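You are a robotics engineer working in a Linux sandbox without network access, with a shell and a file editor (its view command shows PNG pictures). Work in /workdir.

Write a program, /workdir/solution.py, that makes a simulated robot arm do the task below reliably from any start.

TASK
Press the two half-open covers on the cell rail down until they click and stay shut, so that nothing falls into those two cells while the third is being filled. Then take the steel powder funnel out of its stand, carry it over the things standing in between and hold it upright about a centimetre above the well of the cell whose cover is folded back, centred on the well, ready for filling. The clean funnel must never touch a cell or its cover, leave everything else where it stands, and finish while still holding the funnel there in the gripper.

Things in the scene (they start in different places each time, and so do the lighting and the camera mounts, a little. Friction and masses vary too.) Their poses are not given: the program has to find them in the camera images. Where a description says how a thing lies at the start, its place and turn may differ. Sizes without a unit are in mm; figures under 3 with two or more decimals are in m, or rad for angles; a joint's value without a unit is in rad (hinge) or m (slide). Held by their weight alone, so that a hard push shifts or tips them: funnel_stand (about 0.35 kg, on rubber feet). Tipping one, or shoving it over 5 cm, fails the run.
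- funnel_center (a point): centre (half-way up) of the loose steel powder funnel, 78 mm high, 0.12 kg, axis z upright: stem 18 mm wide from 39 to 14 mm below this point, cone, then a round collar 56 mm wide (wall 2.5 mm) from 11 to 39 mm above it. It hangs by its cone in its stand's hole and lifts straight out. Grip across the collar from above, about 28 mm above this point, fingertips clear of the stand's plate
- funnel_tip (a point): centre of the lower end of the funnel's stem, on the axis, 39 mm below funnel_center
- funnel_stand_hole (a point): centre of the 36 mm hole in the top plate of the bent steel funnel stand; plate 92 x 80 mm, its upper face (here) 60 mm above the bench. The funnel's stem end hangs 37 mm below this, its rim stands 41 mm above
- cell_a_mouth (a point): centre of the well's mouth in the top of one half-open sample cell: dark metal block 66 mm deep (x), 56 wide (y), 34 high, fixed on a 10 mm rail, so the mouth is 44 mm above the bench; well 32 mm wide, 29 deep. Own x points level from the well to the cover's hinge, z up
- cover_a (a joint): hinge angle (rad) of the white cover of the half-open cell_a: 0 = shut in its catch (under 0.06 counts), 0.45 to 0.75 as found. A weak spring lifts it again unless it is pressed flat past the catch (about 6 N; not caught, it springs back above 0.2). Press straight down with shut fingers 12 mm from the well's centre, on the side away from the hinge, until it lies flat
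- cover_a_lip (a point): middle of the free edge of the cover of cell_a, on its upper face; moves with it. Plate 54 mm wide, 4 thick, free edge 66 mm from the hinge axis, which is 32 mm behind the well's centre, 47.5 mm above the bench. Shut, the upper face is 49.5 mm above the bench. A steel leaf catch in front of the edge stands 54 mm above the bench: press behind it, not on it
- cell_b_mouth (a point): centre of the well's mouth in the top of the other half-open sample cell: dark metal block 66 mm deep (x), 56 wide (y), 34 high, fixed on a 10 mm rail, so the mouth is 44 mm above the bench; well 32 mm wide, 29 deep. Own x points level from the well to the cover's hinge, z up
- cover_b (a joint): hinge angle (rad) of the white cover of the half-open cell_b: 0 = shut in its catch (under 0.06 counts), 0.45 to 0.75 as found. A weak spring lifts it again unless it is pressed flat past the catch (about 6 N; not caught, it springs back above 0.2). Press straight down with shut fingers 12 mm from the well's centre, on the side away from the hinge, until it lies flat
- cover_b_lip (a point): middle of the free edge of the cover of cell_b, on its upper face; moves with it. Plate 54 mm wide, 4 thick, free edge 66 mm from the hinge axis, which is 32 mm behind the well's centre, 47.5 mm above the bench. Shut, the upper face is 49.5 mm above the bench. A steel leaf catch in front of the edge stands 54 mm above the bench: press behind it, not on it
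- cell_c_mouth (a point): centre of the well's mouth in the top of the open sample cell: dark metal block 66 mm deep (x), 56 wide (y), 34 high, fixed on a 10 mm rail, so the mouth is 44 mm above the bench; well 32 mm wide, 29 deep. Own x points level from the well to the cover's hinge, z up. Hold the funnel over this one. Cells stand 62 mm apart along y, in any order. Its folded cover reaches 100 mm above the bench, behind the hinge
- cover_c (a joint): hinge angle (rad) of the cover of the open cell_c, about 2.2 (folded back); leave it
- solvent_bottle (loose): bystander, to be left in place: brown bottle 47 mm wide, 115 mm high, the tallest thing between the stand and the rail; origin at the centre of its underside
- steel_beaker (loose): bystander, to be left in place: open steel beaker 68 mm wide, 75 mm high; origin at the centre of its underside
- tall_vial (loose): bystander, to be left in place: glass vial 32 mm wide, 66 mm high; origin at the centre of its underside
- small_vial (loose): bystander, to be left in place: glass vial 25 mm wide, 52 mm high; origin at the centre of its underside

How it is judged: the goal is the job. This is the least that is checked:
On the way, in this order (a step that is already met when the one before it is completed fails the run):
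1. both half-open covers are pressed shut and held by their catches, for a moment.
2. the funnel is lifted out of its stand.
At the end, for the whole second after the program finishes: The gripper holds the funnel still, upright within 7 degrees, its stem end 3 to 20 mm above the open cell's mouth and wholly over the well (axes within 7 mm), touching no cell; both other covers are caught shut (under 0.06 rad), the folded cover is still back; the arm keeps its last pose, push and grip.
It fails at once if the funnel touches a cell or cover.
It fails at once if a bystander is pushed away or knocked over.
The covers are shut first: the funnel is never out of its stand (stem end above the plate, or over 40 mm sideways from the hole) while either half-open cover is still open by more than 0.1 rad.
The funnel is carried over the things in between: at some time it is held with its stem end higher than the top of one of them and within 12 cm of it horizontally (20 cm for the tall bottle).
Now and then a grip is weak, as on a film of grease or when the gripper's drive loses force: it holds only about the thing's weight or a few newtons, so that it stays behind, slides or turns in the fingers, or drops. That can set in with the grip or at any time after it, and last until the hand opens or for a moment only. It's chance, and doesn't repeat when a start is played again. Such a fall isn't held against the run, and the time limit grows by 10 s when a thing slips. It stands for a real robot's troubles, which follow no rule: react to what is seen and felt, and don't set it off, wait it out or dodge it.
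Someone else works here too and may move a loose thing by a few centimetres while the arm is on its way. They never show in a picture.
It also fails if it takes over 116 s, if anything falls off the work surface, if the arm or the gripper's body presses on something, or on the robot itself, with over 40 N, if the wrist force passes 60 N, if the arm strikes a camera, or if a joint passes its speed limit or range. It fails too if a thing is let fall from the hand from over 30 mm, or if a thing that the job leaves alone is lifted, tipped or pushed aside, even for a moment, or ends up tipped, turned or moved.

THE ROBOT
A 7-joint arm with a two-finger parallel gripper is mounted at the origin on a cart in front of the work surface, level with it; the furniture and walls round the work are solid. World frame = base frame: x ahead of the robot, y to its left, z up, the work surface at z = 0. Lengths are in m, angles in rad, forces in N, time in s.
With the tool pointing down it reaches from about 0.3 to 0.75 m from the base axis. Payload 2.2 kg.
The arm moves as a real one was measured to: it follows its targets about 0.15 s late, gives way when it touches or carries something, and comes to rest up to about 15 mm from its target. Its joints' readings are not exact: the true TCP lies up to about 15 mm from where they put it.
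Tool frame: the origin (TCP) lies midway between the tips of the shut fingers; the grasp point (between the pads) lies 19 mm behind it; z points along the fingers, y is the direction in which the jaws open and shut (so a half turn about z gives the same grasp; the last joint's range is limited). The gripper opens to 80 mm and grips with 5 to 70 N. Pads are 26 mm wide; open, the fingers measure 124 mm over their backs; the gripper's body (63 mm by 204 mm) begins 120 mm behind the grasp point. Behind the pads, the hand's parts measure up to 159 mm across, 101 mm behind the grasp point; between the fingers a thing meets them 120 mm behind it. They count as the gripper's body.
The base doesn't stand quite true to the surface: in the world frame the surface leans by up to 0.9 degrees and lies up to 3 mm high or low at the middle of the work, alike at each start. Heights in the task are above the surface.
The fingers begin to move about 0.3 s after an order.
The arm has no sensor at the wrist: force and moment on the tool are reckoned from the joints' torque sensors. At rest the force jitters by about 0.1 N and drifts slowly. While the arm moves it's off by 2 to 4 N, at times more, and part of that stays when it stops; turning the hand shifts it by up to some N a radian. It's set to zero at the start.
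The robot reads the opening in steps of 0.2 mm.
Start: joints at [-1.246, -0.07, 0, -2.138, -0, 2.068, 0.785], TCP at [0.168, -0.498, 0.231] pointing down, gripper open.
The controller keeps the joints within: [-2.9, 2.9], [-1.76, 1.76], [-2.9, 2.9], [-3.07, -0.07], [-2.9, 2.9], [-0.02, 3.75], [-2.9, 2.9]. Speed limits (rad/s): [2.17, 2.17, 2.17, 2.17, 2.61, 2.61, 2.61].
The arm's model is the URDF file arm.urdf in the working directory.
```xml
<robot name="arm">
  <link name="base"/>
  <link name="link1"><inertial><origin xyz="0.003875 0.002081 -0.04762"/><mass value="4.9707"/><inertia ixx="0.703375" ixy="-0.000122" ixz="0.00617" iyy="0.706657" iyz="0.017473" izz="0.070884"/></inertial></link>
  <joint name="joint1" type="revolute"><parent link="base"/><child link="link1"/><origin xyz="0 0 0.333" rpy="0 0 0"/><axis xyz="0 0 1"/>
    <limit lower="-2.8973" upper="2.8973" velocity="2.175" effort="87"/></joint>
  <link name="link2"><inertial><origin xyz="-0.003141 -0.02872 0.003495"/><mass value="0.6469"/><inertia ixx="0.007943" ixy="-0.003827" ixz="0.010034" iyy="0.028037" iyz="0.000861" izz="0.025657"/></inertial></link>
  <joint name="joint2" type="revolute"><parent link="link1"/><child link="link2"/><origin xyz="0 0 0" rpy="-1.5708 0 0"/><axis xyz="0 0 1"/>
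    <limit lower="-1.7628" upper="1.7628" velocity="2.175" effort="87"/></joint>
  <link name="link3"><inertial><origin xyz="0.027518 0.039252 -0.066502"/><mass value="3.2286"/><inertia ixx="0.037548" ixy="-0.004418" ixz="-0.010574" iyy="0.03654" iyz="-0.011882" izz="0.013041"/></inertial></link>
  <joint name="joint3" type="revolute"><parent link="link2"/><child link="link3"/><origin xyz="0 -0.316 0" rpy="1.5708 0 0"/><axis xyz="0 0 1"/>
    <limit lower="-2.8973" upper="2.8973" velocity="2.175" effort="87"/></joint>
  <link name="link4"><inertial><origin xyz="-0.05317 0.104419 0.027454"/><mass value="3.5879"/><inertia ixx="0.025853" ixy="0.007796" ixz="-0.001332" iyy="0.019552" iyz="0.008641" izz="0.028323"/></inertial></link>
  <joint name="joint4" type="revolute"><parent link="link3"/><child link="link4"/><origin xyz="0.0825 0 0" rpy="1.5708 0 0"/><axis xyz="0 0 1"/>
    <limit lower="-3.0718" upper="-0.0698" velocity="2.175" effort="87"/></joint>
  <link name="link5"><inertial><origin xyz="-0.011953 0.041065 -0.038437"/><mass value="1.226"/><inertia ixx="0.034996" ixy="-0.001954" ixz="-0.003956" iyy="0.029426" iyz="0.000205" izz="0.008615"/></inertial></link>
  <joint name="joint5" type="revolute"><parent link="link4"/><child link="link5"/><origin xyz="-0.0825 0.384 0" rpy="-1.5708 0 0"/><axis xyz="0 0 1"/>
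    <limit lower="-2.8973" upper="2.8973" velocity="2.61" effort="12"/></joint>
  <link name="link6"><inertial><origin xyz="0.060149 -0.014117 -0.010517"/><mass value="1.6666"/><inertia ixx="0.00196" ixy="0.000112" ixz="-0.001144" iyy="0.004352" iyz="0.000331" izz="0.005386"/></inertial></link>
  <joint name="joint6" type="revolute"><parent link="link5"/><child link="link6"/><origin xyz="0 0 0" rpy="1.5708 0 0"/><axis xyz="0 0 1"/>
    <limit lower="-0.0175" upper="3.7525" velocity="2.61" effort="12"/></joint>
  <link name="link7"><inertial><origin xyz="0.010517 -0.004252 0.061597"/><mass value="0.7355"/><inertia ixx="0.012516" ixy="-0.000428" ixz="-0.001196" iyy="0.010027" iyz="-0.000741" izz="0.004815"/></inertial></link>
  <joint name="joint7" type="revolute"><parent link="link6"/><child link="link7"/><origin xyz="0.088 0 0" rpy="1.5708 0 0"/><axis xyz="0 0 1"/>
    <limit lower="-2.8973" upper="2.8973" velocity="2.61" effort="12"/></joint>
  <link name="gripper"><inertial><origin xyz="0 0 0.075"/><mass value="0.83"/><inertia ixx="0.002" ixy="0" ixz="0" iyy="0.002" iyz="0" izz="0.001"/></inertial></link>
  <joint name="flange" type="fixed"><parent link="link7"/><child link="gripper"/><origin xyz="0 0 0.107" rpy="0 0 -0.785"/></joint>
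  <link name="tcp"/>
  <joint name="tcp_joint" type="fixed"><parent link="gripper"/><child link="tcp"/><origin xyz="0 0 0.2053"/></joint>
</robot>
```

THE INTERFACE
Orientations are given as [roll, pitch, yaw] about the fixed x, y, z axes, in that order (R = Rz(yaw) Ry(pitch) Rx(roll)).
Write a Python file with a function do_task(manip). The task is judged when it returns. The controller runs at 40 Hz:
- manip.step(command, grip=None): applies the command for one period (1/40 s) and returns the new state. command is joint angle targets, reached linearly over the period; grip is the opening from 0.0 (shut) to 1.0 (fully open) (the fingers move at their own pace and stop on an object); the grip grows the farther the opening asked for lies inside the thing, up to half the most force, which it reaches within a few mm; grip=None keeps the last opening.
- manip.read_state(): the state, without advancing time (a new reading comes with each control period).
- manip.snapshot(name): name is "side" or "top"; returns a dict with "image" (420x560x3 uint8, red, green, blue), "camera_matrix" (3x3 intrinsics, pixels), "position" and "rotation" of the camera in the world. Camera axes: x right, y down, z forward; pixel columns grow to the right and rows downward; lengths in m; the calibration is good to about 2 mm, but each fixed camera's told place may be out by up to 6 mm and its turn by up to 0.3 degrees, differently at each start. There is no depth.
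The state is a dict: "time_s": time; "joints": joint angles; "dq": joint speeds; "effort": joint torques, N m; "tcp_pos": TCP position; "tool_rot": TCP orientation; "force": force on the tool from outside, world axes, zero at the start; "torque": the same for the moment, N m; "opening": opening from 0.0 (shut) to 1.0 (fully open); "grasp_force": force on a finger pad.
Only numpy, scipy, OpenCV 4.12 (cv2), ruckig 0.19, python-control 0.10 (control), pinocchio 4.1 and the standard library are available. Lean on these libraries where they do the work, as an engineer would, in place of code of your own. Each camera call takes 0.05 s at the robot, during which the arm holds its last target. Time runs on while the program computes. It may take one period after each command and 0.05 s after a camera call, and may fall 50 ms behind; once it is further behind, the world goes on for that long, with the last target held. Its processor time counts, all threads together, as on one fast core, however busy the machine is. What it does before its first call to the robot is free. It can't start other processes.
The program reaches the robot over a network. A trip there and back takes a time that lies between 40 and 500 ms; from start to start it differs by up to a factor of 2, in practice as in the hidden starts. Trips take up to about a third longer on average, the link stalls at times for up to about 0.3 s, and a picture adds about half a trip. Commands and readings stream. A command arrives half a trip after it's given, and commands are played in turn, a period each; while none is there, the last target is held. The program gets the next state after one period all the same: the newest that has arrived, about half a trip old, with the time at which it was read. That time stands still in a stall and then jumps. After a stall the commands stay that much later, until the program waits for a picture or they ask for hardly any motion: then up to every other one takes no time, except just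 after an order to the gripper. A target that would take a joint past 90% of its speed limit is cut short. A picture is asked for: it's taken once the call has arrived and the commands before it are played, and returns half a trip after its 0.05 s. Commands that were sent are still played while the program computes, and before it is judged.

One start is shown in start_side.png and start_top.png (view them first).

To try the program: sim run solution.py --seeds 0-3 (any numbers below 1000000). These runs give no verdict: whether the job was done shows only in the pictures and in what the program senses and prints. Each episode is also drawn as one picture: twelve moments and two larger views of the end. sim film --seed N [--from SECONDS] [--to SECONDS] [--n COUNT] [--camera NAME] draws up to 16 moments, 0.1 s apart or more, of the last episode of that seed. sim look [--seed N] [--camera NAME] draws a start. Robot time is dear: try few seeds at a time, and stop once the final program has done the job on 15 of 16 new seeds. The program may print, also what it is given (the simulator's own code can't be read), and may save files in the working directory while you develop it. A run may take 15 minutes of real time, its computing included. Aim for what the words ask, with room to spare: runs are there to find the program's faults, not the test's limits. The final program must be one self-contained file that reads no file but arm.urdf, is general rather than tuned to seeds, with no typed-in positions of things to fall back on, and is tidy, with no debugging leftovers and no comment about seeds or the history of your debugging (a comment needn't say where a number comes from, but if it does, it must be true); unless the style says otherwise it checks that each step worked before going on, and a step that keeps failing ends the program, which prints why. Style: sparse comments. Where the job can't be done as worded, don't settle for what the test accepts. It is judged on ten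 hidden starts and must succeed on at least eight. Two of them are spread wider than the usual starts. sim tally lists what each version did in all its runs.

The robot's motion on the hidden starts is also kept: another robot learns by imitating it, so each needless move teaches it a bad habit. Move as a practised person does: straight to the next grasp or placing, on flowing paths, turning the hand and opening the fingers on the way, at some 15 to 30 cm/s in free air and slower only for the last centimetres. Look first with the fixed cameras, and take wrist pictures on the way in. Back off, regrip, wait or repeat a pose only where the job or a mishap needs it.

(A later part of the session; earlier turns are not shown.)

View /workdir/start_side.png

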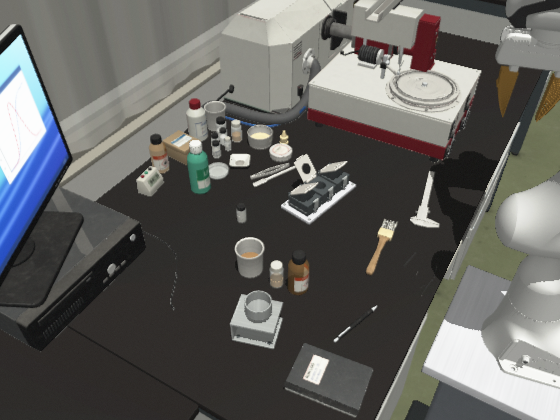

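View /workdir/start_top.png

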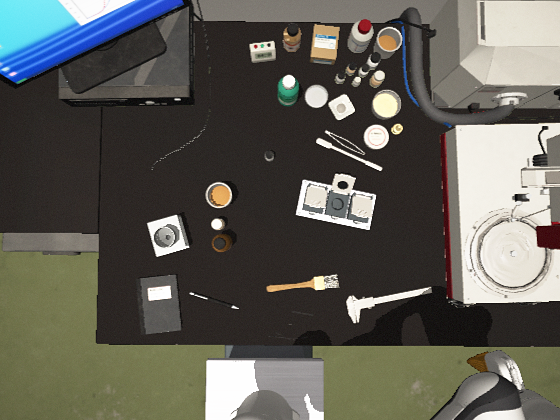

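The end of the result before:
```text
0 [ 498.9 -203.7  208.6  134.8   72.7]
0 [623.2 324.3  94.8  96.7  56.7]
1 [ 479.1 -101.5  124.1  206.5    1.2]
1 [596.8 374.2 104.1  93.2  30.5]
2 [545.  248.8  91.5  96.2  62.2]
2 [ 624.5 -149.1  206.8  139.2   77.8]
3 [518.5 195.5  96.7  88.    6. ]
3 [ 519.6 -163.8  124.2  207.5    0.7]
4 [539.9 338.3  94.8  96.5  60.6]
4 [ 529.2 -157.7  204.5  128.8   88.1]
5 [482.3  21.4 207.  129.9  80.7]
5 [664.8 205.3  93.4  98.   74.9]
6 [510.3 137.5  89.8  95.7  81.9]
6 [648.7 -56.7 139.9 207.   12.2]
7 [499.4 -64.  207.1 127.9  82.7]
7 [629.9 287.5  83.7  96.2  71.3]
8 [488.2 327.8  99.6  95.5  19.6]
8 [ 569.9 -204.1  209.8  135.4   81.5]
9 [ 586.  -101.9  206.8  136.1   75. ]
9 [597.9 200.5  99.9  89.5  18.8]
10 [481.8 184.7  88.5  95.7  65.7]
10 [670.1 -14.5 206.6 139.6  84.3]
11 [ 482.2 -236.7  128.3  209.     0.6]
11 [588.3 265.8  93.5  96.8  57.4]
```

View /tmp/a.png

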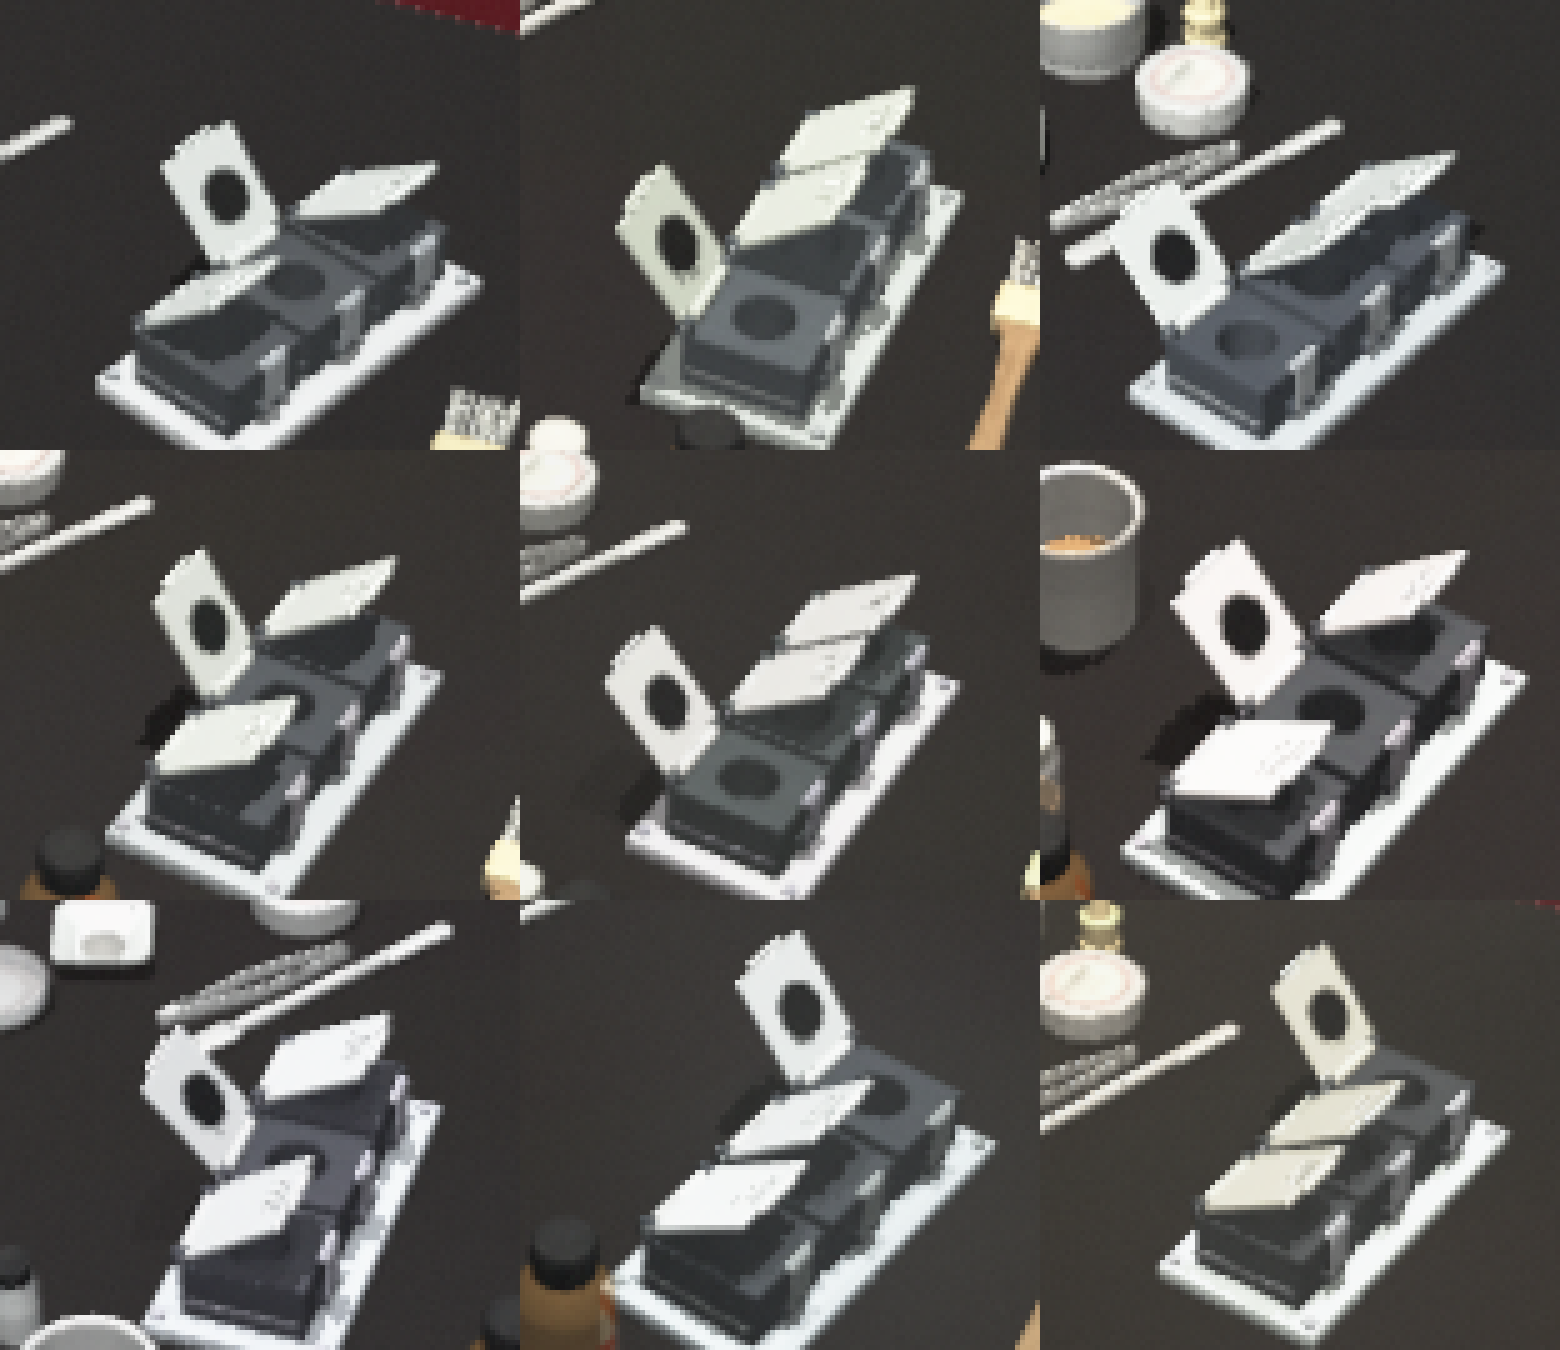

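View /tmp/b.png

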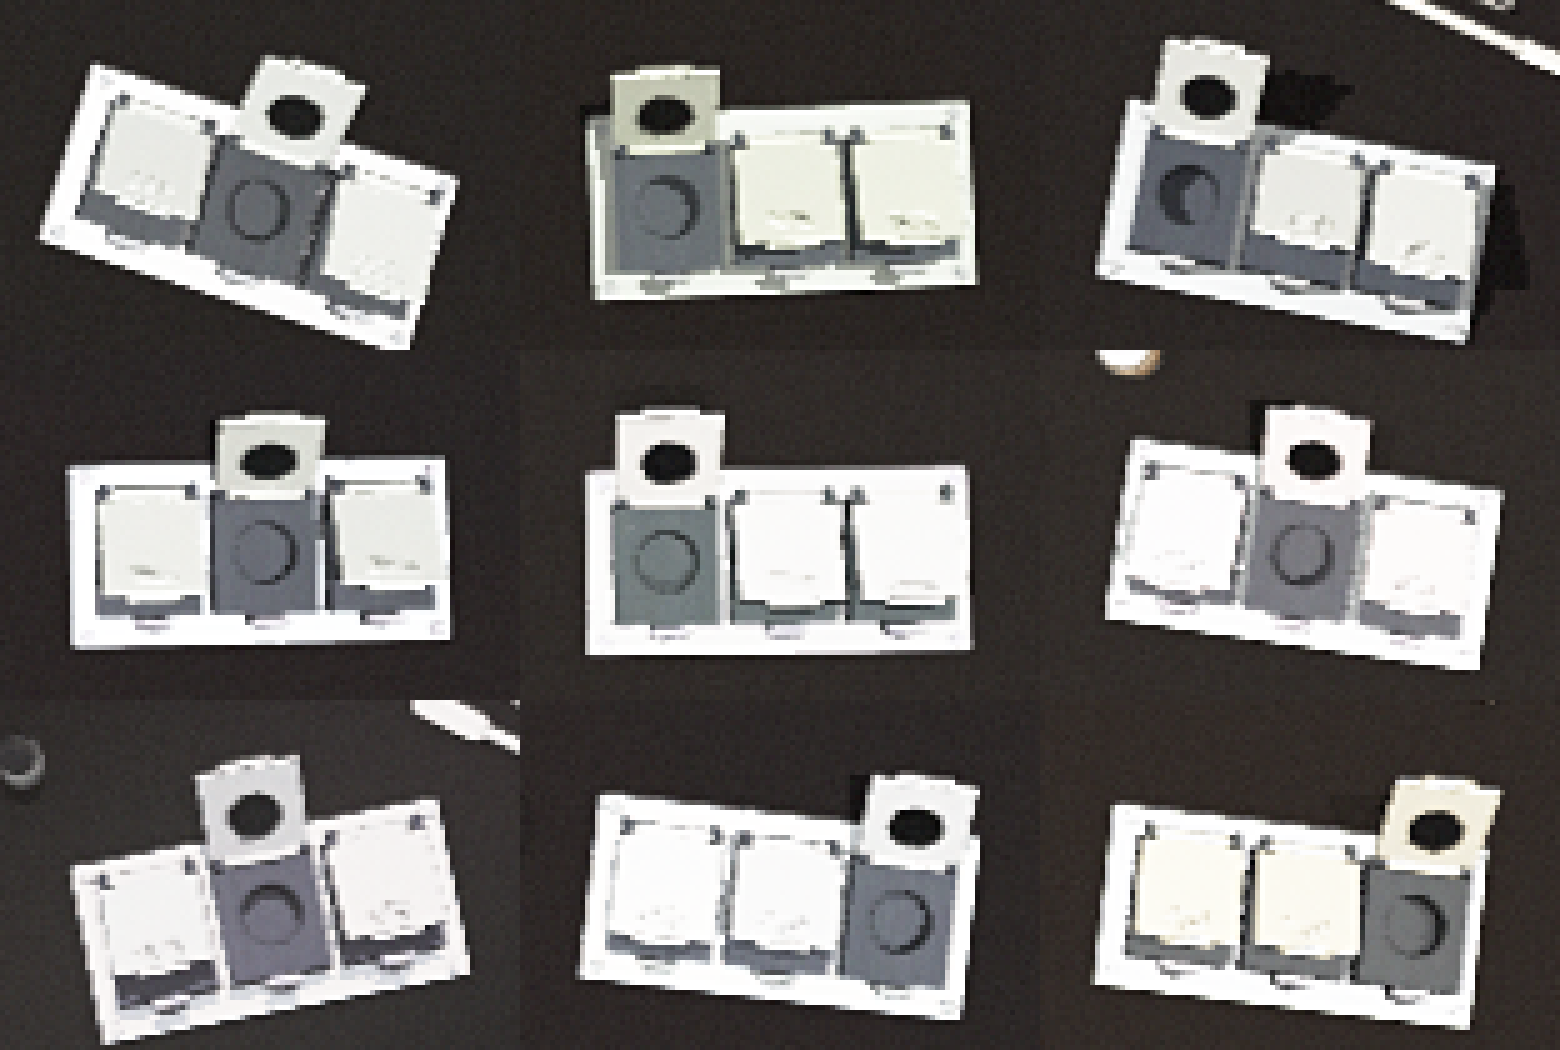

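```bash
cd /workdir; cat > dev/vis.py <<'E'
import cv2, numpy as np
from scipy.spatial.transform import Rotation
cv2.setNumThreads(1)
MM=1e-3
G=dict(px0=-50,px1=50,py=103,pz0=0,bx0=-33,bx1=33,cl=66,tab=69,spot=13,spotx=32,fold=2.2,cx0=-3,
       sb0=3,sb1=6,sx0=-46,sx1=46,sy=40,wall=3,cax=-38,caw=9)
def rz(a): return Rotation.from_rotvec([0,0,a]).as_matrix()
def box(x0,x1,y0,y1,z0,z1): return np.array([[x,y,z] for x in(x0,x1) for y in(y0,y1) for z in(z0,z1)])*MM
A=np.linspace(0,2*np.pi,24,endpoint=False)
def ring(r,z,x=0,y=0): return np.c_[x+r*np.cos(A),y+r*np.sin(A),0*A+z]*MM
class View:
    def __init__(s,shot):
        s.image=shot['image'];s.K=np.array(shot['camera_matrix']);s.pos=np.array(shot['position']);s.R=Rotation.from_euler('xyz',shot['rotation']).as_matrix()
    def project(s,P):
        q=(P-s.pos)@(s.R@s.K.T);return q[...,:2]/q[...,2:]
def placed(parts,p,R): return [(v@R.T+p,m) for v,m in parts]
def rail_parts(angles,G=G):
    parts=[(box(G['px0'],G['px1'],-G['py'],G['py'],G['pz0'],10),'rail edge'),(box(G['px0'],G['px1'],-G['py'],G['py'],10,10),'rail')]
    for i in range(3):
        y=62*(i-1)
        parts+=[(box(G['bx0'],G['bx1'],y-28,y+28,10,44),'block'),(box(G['bx0'],G['bx1'],y-28,y+28,44,44),'top%d'%i),(ring(16,44,0,y),'well%d'%i),(box(G['cax'],G['cax']+2,y-G['caw'],y+G['caw'],20,54),'catch')]
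    for i,a in enumerate(angles):
        c,s=np.cos(a),np.sin(a)
        R=np.array([[c,0,s],[0,1,0],[-s,0,c]])
        cv=[(box(-G['cl'],G['cx0'],-27,27,-2,2),'cover%d'%i),(box(-G['tab'],-60,-14,14,-2,2),'cover%d'%i)]
        if a>1.5: cv.append((ring(G['spot'],-2.5,-G['spotx']),'seal'))
        parts+=placed(cv,np.array([32,62*(i-1),47.5])*MM,R)
    return parts
def funnel_parts():
    return [(np.r_[ring(9,-39),ring(9,-14)],'stem'),(np.r_[ring(9,-14),ring(28,11)],'cone'),(np.r_[ring(28,11),ring(28,39)],'collar'),(ring(28,39),'rim'),(ring(25.5,39),'bore')]
def stand_parts(G=G):
    return [(box(G['sx0'],G['sx1'],-G['sy'],G['sy'],G['sb0'],G['sb1']),'base'),(box(46-G['wall'],46,-40,40,G['sb0'],60),'wall'),(box(-46,46,-40,40,57,60),'plate')]+placed(funnel_parts()[2:],np.array([0,0,.062]),np.eye(3))
S=4
def hulls(view,parts,corner):
    uv=view.project(np.concatenate([v for v,_ in parts]))
    uv=np.round(((uv-corner+.5)*S-.5)*16).astype(np.int32)
    return [cv2.convexHull(p) for p in np.split(uv,np.cumsum([len(v) for v,_ in parts])[:-1])]
class Patch:
    def __init__(s,view,parts,margin=6):
        uv=view.project(np.concatenate([v for v,_ in parts]))
        s.view=view
        s.lo=np.maximum(uv.min(0).astype(int)-margin,0);s.hi=np.minimum(uv.max(0).astype(int)+margin+1,view.image.shape[1::-1])
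        s.size=tuple(s.hi-s.lo)
        s.img=cv2.cvtColor(view.image[s.lo[1]:s.hi[1],s.lo[0]:s.hi[0]],cv2.COLOR_RGB2GRAY)
    def paint(s,parts,values,ground):
        c=np.full((s.size[1]*S,s.size[0]*S),ground,np.uint8)
        for h,(_,m) in zip(hulls(s.view,parts,s.lo),parts): cv2.fillConvexPoly(c,h,float(values[m]),shift=4)
        return c
    def shade(s,parts):
        ids={m:i+1 for i,(_,m) in enumerate(parts)}
        lab=s.paint(parts,ids,0)[S//2::S,S//2::S]
        s.ground=np.median(s.img[lab==0])
        s.shades={m:np.median(s.img[lab==i]) if (lab==i).any() else s.ground for m,i in ids.items()}
    def draw(s,parts): return cv2.resize(s.paint(parts,s.shades,s.ground),s.size,interpolation=cv2.INTER_AREA)
    def residual(s,parts,blur):
        return cv2.GaussianBlur(s.draw(parts).astype('f4')-s.img,(0,0),blur).ravel()
def fit(views,model,x,step,blurs=(2,2,1.2,1.2,.7,.7,.7),prior=None):
    x=np.array(x,float);step=np.array(step);x0=x.copy()
    ps=[Patch(v,model(x,k),8) for k,v in enumerate(views)]
    for b in blurs:
        for k,p in enumerate(ps): p.shade(model(x,k))
        f=lambda x:np.concatenate([p.residual(model(x,k),b) for k,p in enumerate(ps)])
        r=f(x);J=np.array([(f(x+d)-f(x-d))/2 for d in np.diag(step)]).T
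        w=1/(1+(r/30)**2)
        x-=step*np.clip(np.linalg.solve(J.T@(J*w[:,None])+np.eye(len(x))*200,J.T@(w*r))*1.3,-4,4)
    return x,ps
def ortho(view,z,res=.004):
    X,Y=np.meshgrid(np.arange(.25,.9,res),np.arange(-.5,.6,res))
    P=np.dstack([X,Y,0*X+z]);uv=view.project(P).astype('f4')
    return cv2.remap(cv2.GaussianBlur(view.image,(0,0),.8),uv,None,cv2.INTER_LINEAR),P
def template(parts,half,res=.004):
    n=int(half/res);c=np.full(((2*n+1)*4,)*2,40,np.uint8)
    for v,m in parts:
        sh={'rai':230,'blo':70,'top':95,'wel':85,'cat':200,'cov':230,'sea':20,'bas':120,'wal':120,'pla':230,'col':130,'rim':150,'bor':140}[m[:3]]
        cv2.fillConvexPoly(c,cv2.convexHull(np.round((v[:,:2]/res+n+.5)*4).astype('i4')),sh)
    return cv2.resize(c,None,fx=.25,fy=.25,interpolation=cv2.INTER_AREA)
def search(view,z,temps):
    im,P=ortho(view,z);g=cv2.cvtColor(im,cv2.COLOR_RGB2GRAY);best=(-1,)
    for key,t in temps:
        _,sc,_,(u,v)=cv2.minMaxLoc(cv2.matchTemplate(g,t,cv2.TM_CCOEFF_NORMED));n=len(t)//2
        if sc>best[0]:best=(sc,key,P[v+n,u+n,:2])
    return best
E
cat > dev/cal.py <<'E'
import sys,time;sys.path.insert(0,'dev')
from vis import *
import pickle,glob
np.set_printoptions(precision=3,suppress=True,linewidth=200)
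D=[pickle.load(open(f,'rb')) for f in sorted(glob.glob('data/s??.pkl'))]
ang=lambda o,a,b:np.insert([a,b],o,2.2)
RT=[((o,y),template(placed(rail_parts(ang(o,.6,.6)),0,rz(y)),.125)) for o in range(3) for y in np.arange(-1,1.01,.1)]
ST=[(y,template(placed(stand_parts(),0,rz(y)),.07)) for y in np.arange(-1.5,1.6,.15)]
rk=['px0','px1','py','pz0','bx0','bx1','cl','tab','spot','spotx','cx0','cax','caw'];sk=['sb0','sb1','sx0','sx1','sy','wall']
ims=[];ims2=[];RR=[];SS=[]
for i,d in enumerate(D):
    t,s=View(d['top']),View(d['side']);t0=time.time()
    sc,(o,yaw),xy=search(t,.04,RT);sc2,yaw2,xy2=search(t,.06,ST);t1=time.time()
    def m(x,k):
        g=dict(G,**dict(zip(rk,x[8:])))
        return placed(rail_parts(np.insert(x[5:7],o,x[7] if len(x)>7 else 2.2),g),np.r_[x[2*k:2*k+2],0],rz(x[4]))
    st=[.001]*4+[.015,.03,.03]
    x,ps=fit([t,s],m,np.r_[xy,xy,yaw,.6,.6],st,(4,4,3,3,2,2,1.2,1.2,.7,.7));t2=time.time()
    xx,ps=fit([t,s],m,np.r_[x,2.2,[G[k] for k in rk]],st+[.03]+[1]*len(rk),(.7,)*6)
    RR.append(xx[7:])
    print(i,round(sc,2),round(sc2,2),o,x,(x[2:4]-x[:2])*1e3,round(t1-t0,2),round(t2-t1,2))
    z=lambda a:cv2.resize(a,(260,240))
    ims.append(np.hstack([z(a) for k,p in enumerate(ps) for a in(p.img,cv2.absdiff(p.img,p.draw(m(xx,k))))]))
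    def m(x,k): return placed(stand_parts(dict(G,**dict(zip(sk,x[5:])))),np.r_[x[2*k:2*k+2],0],rz(x[4]))
    y,ps=fit([t,s],m,np.r_[xy2,xy2+x[2:4]-x[:2],yaw2],st[:5],(3,3,2,2,1.2,1.2,.7,.7))
    yy,ps=fit([t,s],m,np.r_[y,[G[k] for k in sk]],st[:5]+[1]*len(sk),(.7,)*6);SS.append(yy[5:])
    print('      ',y,(y[2:4]-y[:2])*1e3)
    ims2.append(np.hstack([z(a) for k,p in enumerate(ps) for a in(p.img,cv2.absdiff(p.img,p.draw(m(yy,k))))]))
print(['fold']+rk,np.median(RR,0),np.std(RR,0));print(sk,np.median(SS,0),np.std(SS,0))
for n,I in(('a',ims),('b',ims2)):cv2.imwrite('/tmp/%s.png'%n,np.hstack([np.vstack(I[:6]),np.vstack(I[6:])]))
E
python3 dev/cal.py
```

View /tmp/a.png

View /tmp/b.png

```text
0 0.83 0.92 1 [ 0.483 -0.198  0.475 -0.188 -0.299  0.603  0.759] [-7.965 10.39 ] 0.06 0.15
       [ 0.622  0.317  0.61   0.324 -0.586] [-12.664   7.004]
1 0.8 0.86 2 [ 0.467 -0.102  0.468 -0.112  0.024  0.679  0.735] [  1.501 -10.075] 0.06 0.16
       [0.596 0.366 0.599 0.355 0.535] [  3.21  -11.196]
2 0.84 0.88 2 [ 0.606 -0.145  0.606 -0.134 -0.212  0.619  0.738] [ 0.545 11.405] 0.06 0.16
       [ 0.546  0.243  0.547  0.248 -0.491] [1.29  4.956]
3 0.93 0.96 1 [ 0.508 -0.164  0.51  -0.166  0.009  0.717  0.647] [ 1.687 -1.543] 0.06 0.16
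       [0.518 0.189 0.522 0.188 0.098] [ 3.12 -0.71]
4 0.92 0.9 2 [ 0.514 -0.158  0.519 -0.155 -0.019  0.659  0.661] [4.243 2.632] 0.06 0.15
       [ 0.542  0.33   0.543  0.329 -0.505] [ 1.375 -0.659]
5 0.88 0.91 1 [ 0.468  0.023  0.469  0.023 -0.159  0.736  0.591] [ 0.654 -0.513] 0.06 0.17
       [ 0.661  0.201  0.66   0.201 -0.265] [-1.014  0.485]
6 0.87 0.95 1 [ 0.63  -0.061  0.63  -0.057  0.212  0.557  0.669] [0.523 4.309] 0.06 0.15
       [ 0.511  0.134  0.513  0.136 -0.151] [2.545 1.957]
7 0.88 0.93 0 [ 0.486 -0.062  0.485 -0.06  -0.129  0.754  0.65 ] [-1.078  2.496] 0.06 0.16
       [ 0.626  0.277  0.625  0.279 -0.328] [-1.47   1.988]
8 0.88 0.91 0 [ 0.553 -0.201  0.553 -0.212 -0.148  0.636  0.57 ] [  0.567 -10.886] 0.06 0.15
       [0.487 0.321 0.488 0.31  0.344] [  0.691 -11.312]
9 0.88 0.89 0 [ 0.569 -0.097  0.559 -0.083 -0.259  0.755  0.717] [-9.991 14.731] 0.06 0.17
       [0.596 0.195 0.586 0.203 0.331] [-10.439   7.521]
10 0.87 0.94 1 [ 0.651 -0.013  0.648 -0.003 -0.098  0.6    0.597] [-2.335  9.981] 0.06 0.15
       [ 0.484  0.18   0.482  0.184 -0.426] [-1.297  3.902]
11 0.8 0.89 2 [ 0.467 -0.235  0.486 -0.234  0.007  0.724  0.598] [18.523  0.882] 0.06 0.16
       [ 0.587  0.26   0.605  0.26  -0.566] [17.999  0.485]
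['fold', 'px0', 'px1', 'py', 'pz0', 'bx0', 'bx1', 'cl', 'tab', 'spot', 'spotx', 'cx0', 'cax', 'caw'] [  2.254 -50.055  48.267 102.732   2.112 -33.701  35.748  62.744  66.908  14.742  30.461   2.092 -41.113   9.862] [0.045 0.334 0.421 0.228 1.894 1.38  2.349 0.859 0.889 0.239 0.712 1.708 1.616 2.819]
['sb0', 'sb1', 'sx0', 'sx1', 'sy', 'wall'] [  1.951   5.203 -45.399  45.129  39.507   3.869] [2.976 2.45  1.113 1.897 0.676 1.11 ]
```

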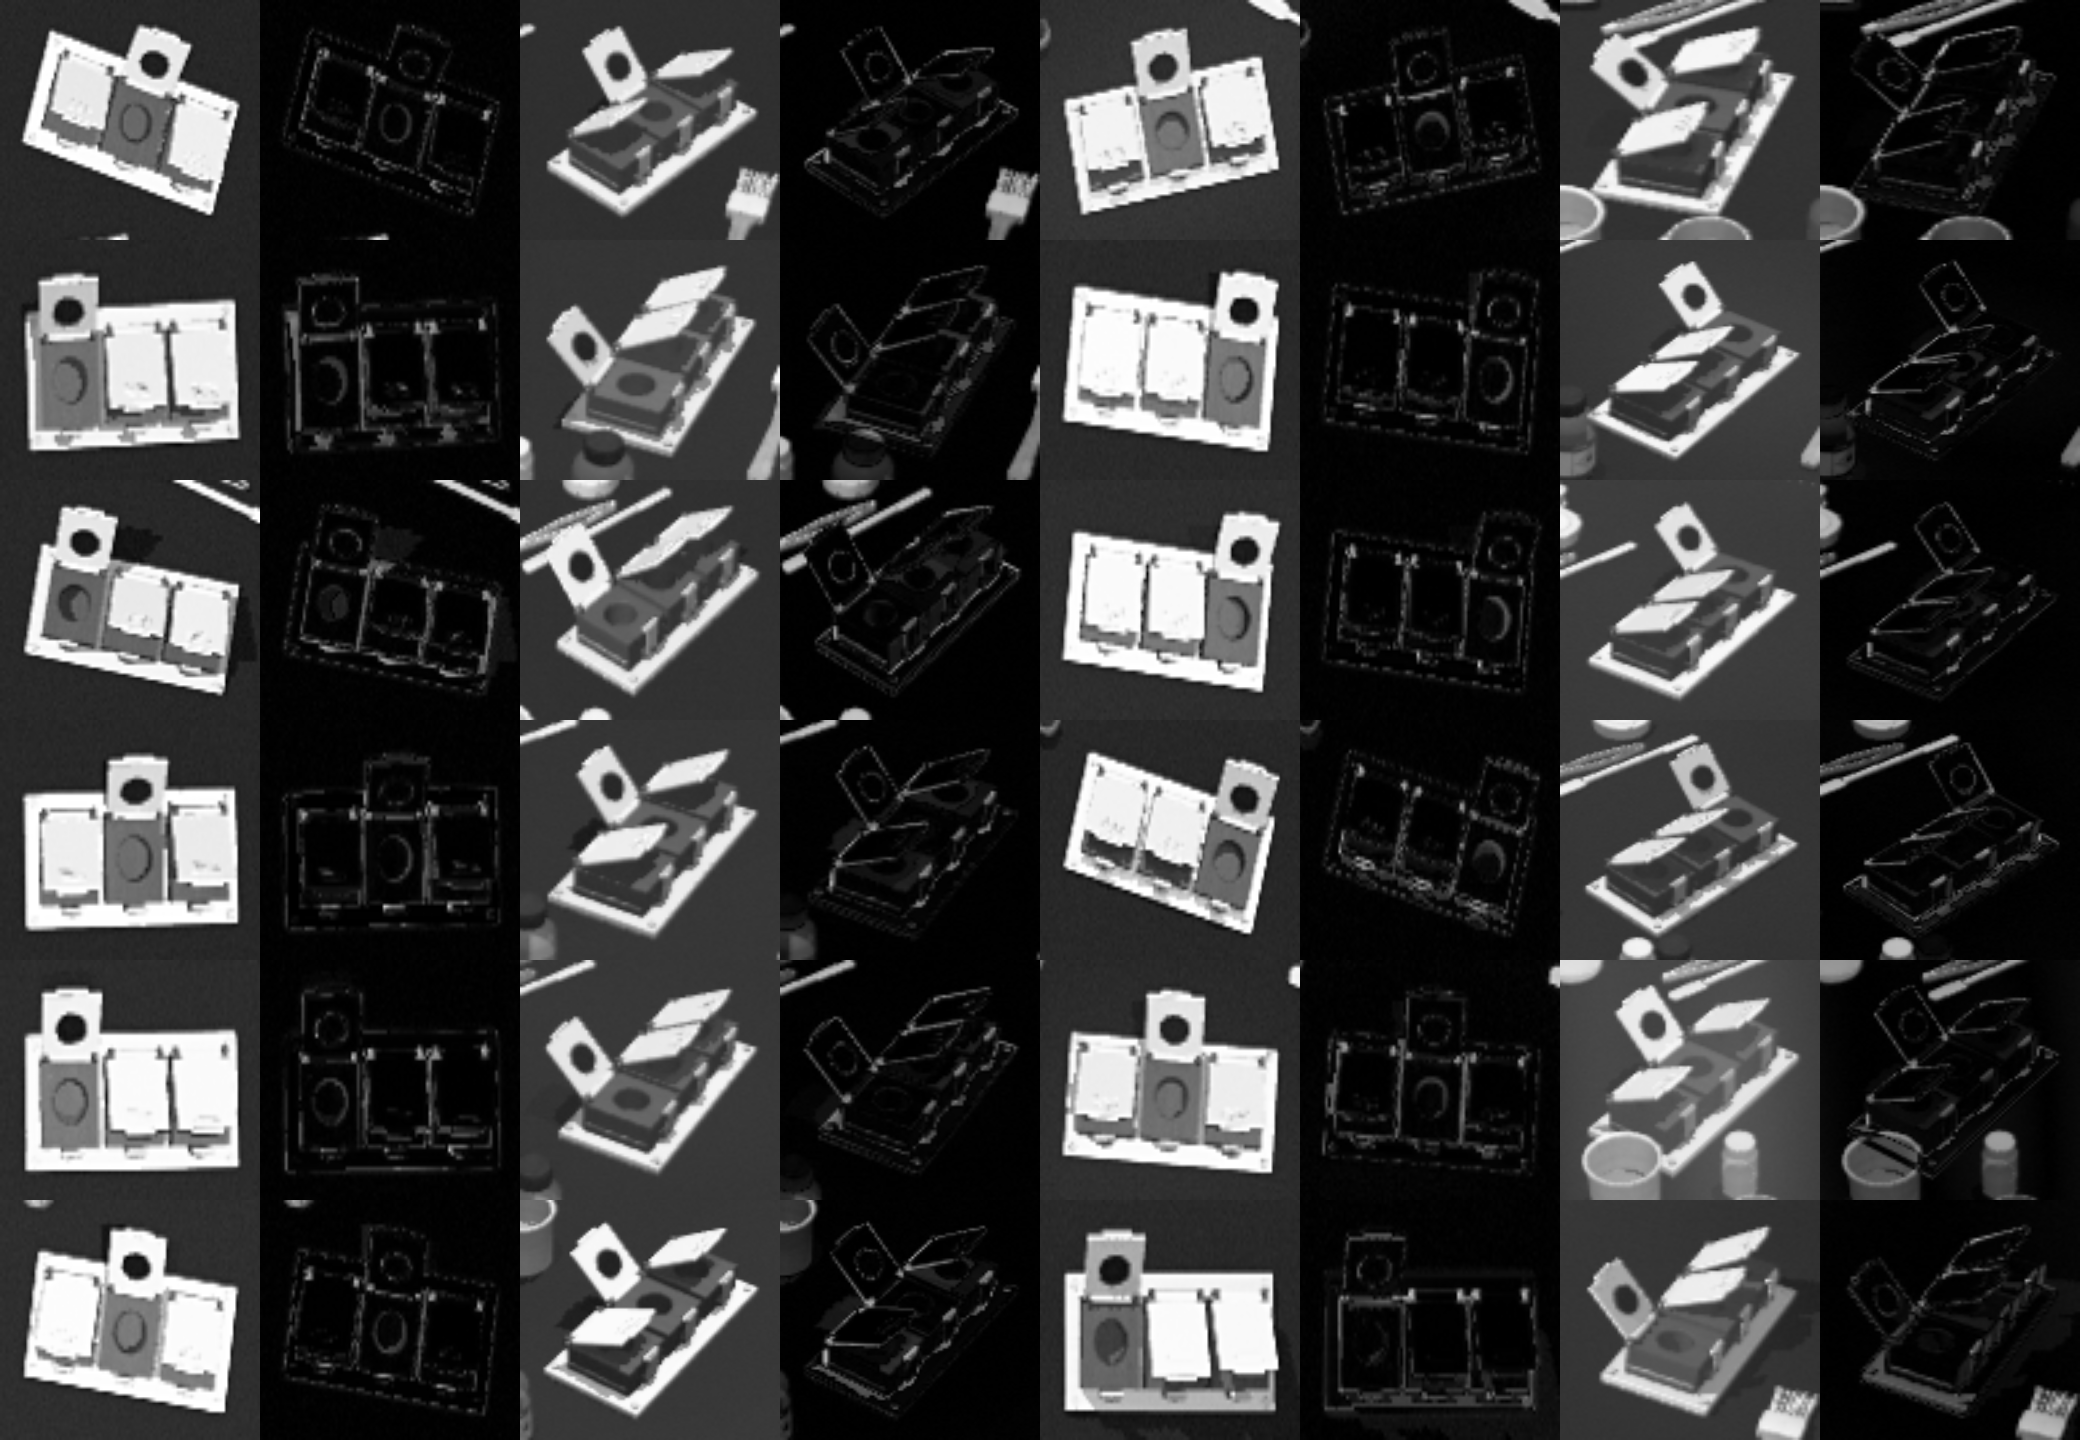

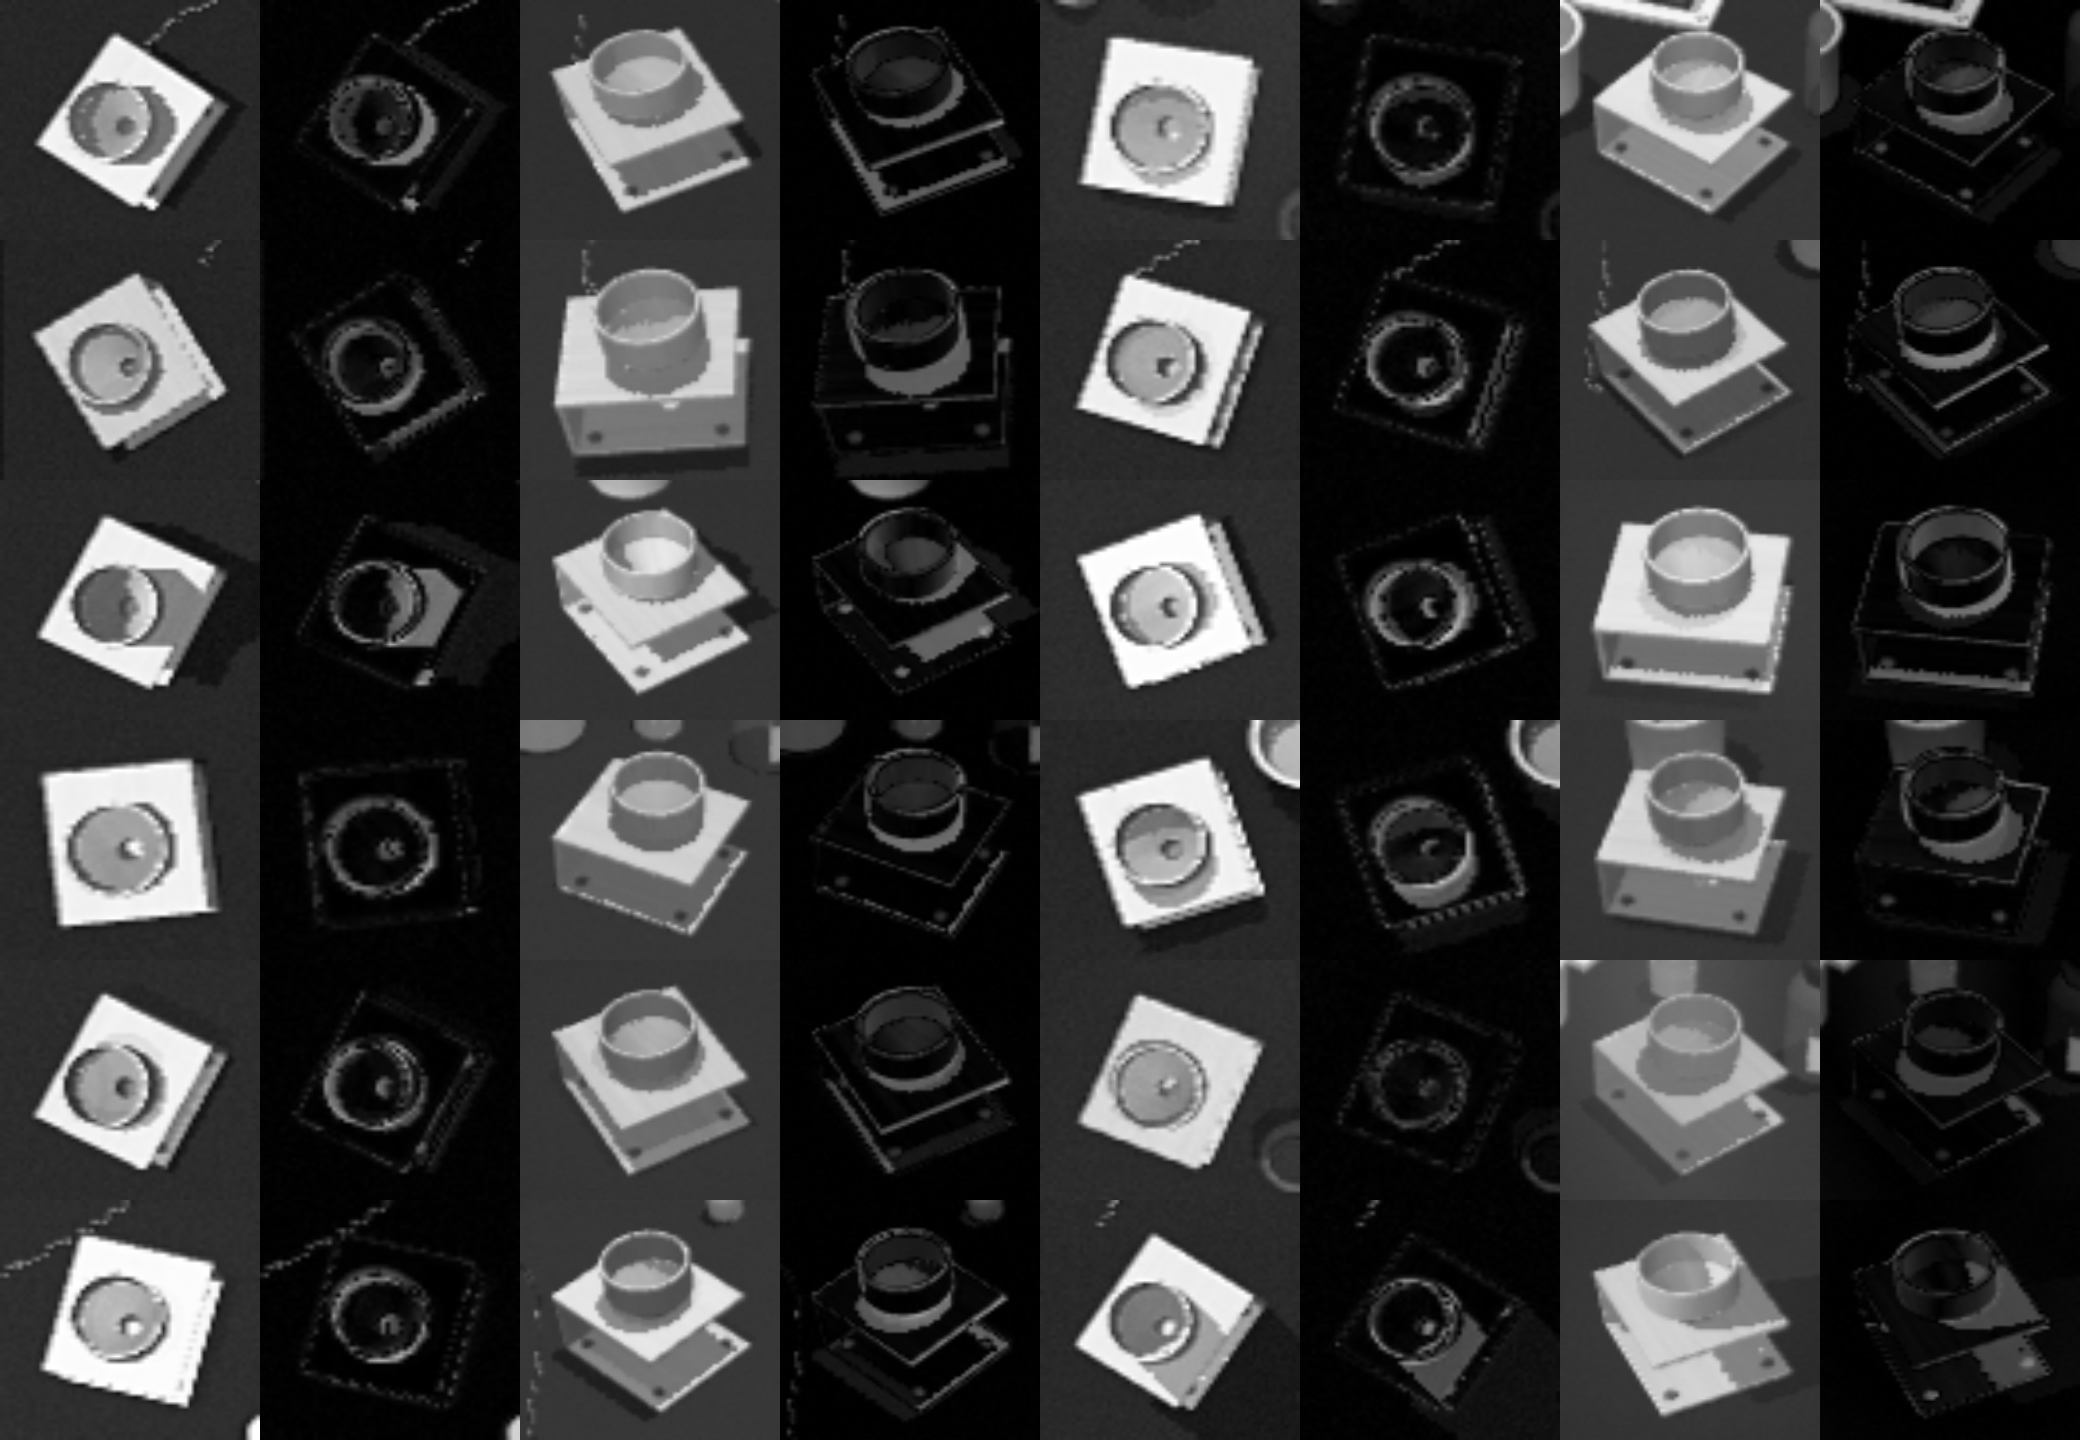

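```bash
cd /workdir; cat > dev/exp_body.py <<'E'

import pinocchio as pin, pickle, time
ang=lambda o,a,b:np.insert([a,b],o,2.2)
def do_task(manip):
    model=pin.buildModelFromUrdf('arm.urdf');data=model.createData();fid=model.getFrameId('tcp')
    RT=[((o,y),template(placed(rail_parts(ang(o,.6,.6)),0,rz(y)),.125)) for o in range(3) for y in np.arange(-1,1.01,.1)]
    def ik(q,p,yaw):
        R=rz(yaw)@np.diag([1,-1,-1.]);q=q.copy()
        for _ in range(4):
            J=pin.computeFrameJacobian(model,data,q,fid,pin.LOCAL_WORLD_ALIGNED);M=pin.updateFramePlacement(model,data,fid)
            k=[0,1,3,4,5,6]
            q[k]+=np.linalg.solve(J[:,k],np.r_[p-M.translation,pin.log3(R@M.rotation.T)])
        return q
    L=[];P=[];st=manip.read_state();S_=dict(q=np.array(st['joints']),p=np.array(st['tcp_pos']),yaw=st['tool_rot'][2],st=st)
    def step(p,yaw,grip=None):
        S_['q']=ik(S_['q'],p,yaw);S_.update(p=p,yaw=yaw);S_['st']=manip.step(S_['q'],grip);L.append((S_['q'],p,S_['st']))
    def go(p,yaw,T,grip=None,hold=.8):
        p0,y0=S_['p'],S_['yaw'];p=np.array(p)
        for u in np.linspace(0,1,int(T*40)+1)[1:]:
            s=u**3*(10-15*u+6*u*u);step(p0+(p-p0)*s,y0+(yaw-y0)*s,grip)
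        for _ in range(int(hold*40)):step(p,yaw)
    def pic(*n):
        d={k:manip.snapshot(k) for k in n};d['state']=manip.read_state();d['i']=len(L);P.append(d);return d
    d=pic('top','side');t,s=View(d['top']),View(d['side'])
    sc,(o,yaw),xy=search(t,.04,RT)
    def m(x,k): return placed(rail_parts(np.insert(x[5:7],o,2.2)),np.r_[x[2*k:2*k+2],0],rz(x[4]))
    x,ps=fit([t,s],m,np.r_[xy,xy,yaw,.6,.6],[.001]*4+[.015,.03,.03],(4,4,3,3,2,2,1.2,1.2,.7,.7))
    c=(x[:2]+x[2:4])/2;yaw=x[4];print(x,o)
    go([.42,-.25,.23],.2,2.2,0)
    free=[.45,.38,.2]
    for i in [k for k in range(3) if k!=o]:
        p=np.r_[c,0]+rz(yaw)@[-.004,.062*(i-1),0]
        go(p+[0,0,.125],yaw,1.2);pic('side','top')
        go(p+[0,0,.075],yaw,.8,hold=0)
        f0=S_['st']['force'][2]
        while S_['st']['force'][2]-f0<14 and S_['p'][2]>.01: step(S_['p']-[0,0,.02/40],yaw)
        go(S_['p'],yaw,.1);pic('side')
        go(p+[0,0,.125],yaw,.8);pic('side')
    for dp in([0,0,.004],[0,0,-.004],[.004,0,0],[.004,0,0],[-.004,0,0],[0,.004,0],[0,.004,0],[0,-.004,0]): go(S_['p']+dp,yaw,.3,hold=.7)
    go(S_['p']+[0,0,.07],yaw,.6,hold=0)
    go([.42,.33,.19],.6,2.4);pic('side')
    go([.42,.33,.19],-.9,1.2,hold=.5);pic('side')
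    go([.42,.33,.19],-.9,.8,1);pic('side')
    go([.42,.33,.19],-.15,.8,hold=.5);pic('side')
    go([.42,.33,.19],.6,.8,hold=.5);pic('side','top')
    pickle.dump((L,P,x,o),open('/workdir/data/exp_%d.pkl'%(x[0]*1e3),'wb'))
E
cat dev/vis.py dev/exp_body.py > dev/exp.py; sim run dev/exp.py --seeds 3; ls data
```

```text
seed 3: ran (44.38 s, 0.25 s of it while the program computed)
  peaks (forces smoothed over 0.04 s; joint_speed as a share of its limit): {'wrist_N': 25.68, 'joint_speed': 0.8}
  printed:
    [ 0.50783337 -0.16428664  0.5095206  -0.16582994  0.00901111  0.71702211
      0.64719551] 1
seed 3 drawn, picture: /workdir/pics/film_13_3.png
1 run
exp_507.pkl
s00.pkl
s01.pkl
s02.pkl
s03.pkl
s04.pkl
s05.pkl
s06.pkl
s07.pkl
s08.pkl
s09.pkl
s10.pkl
s11.pkl
```

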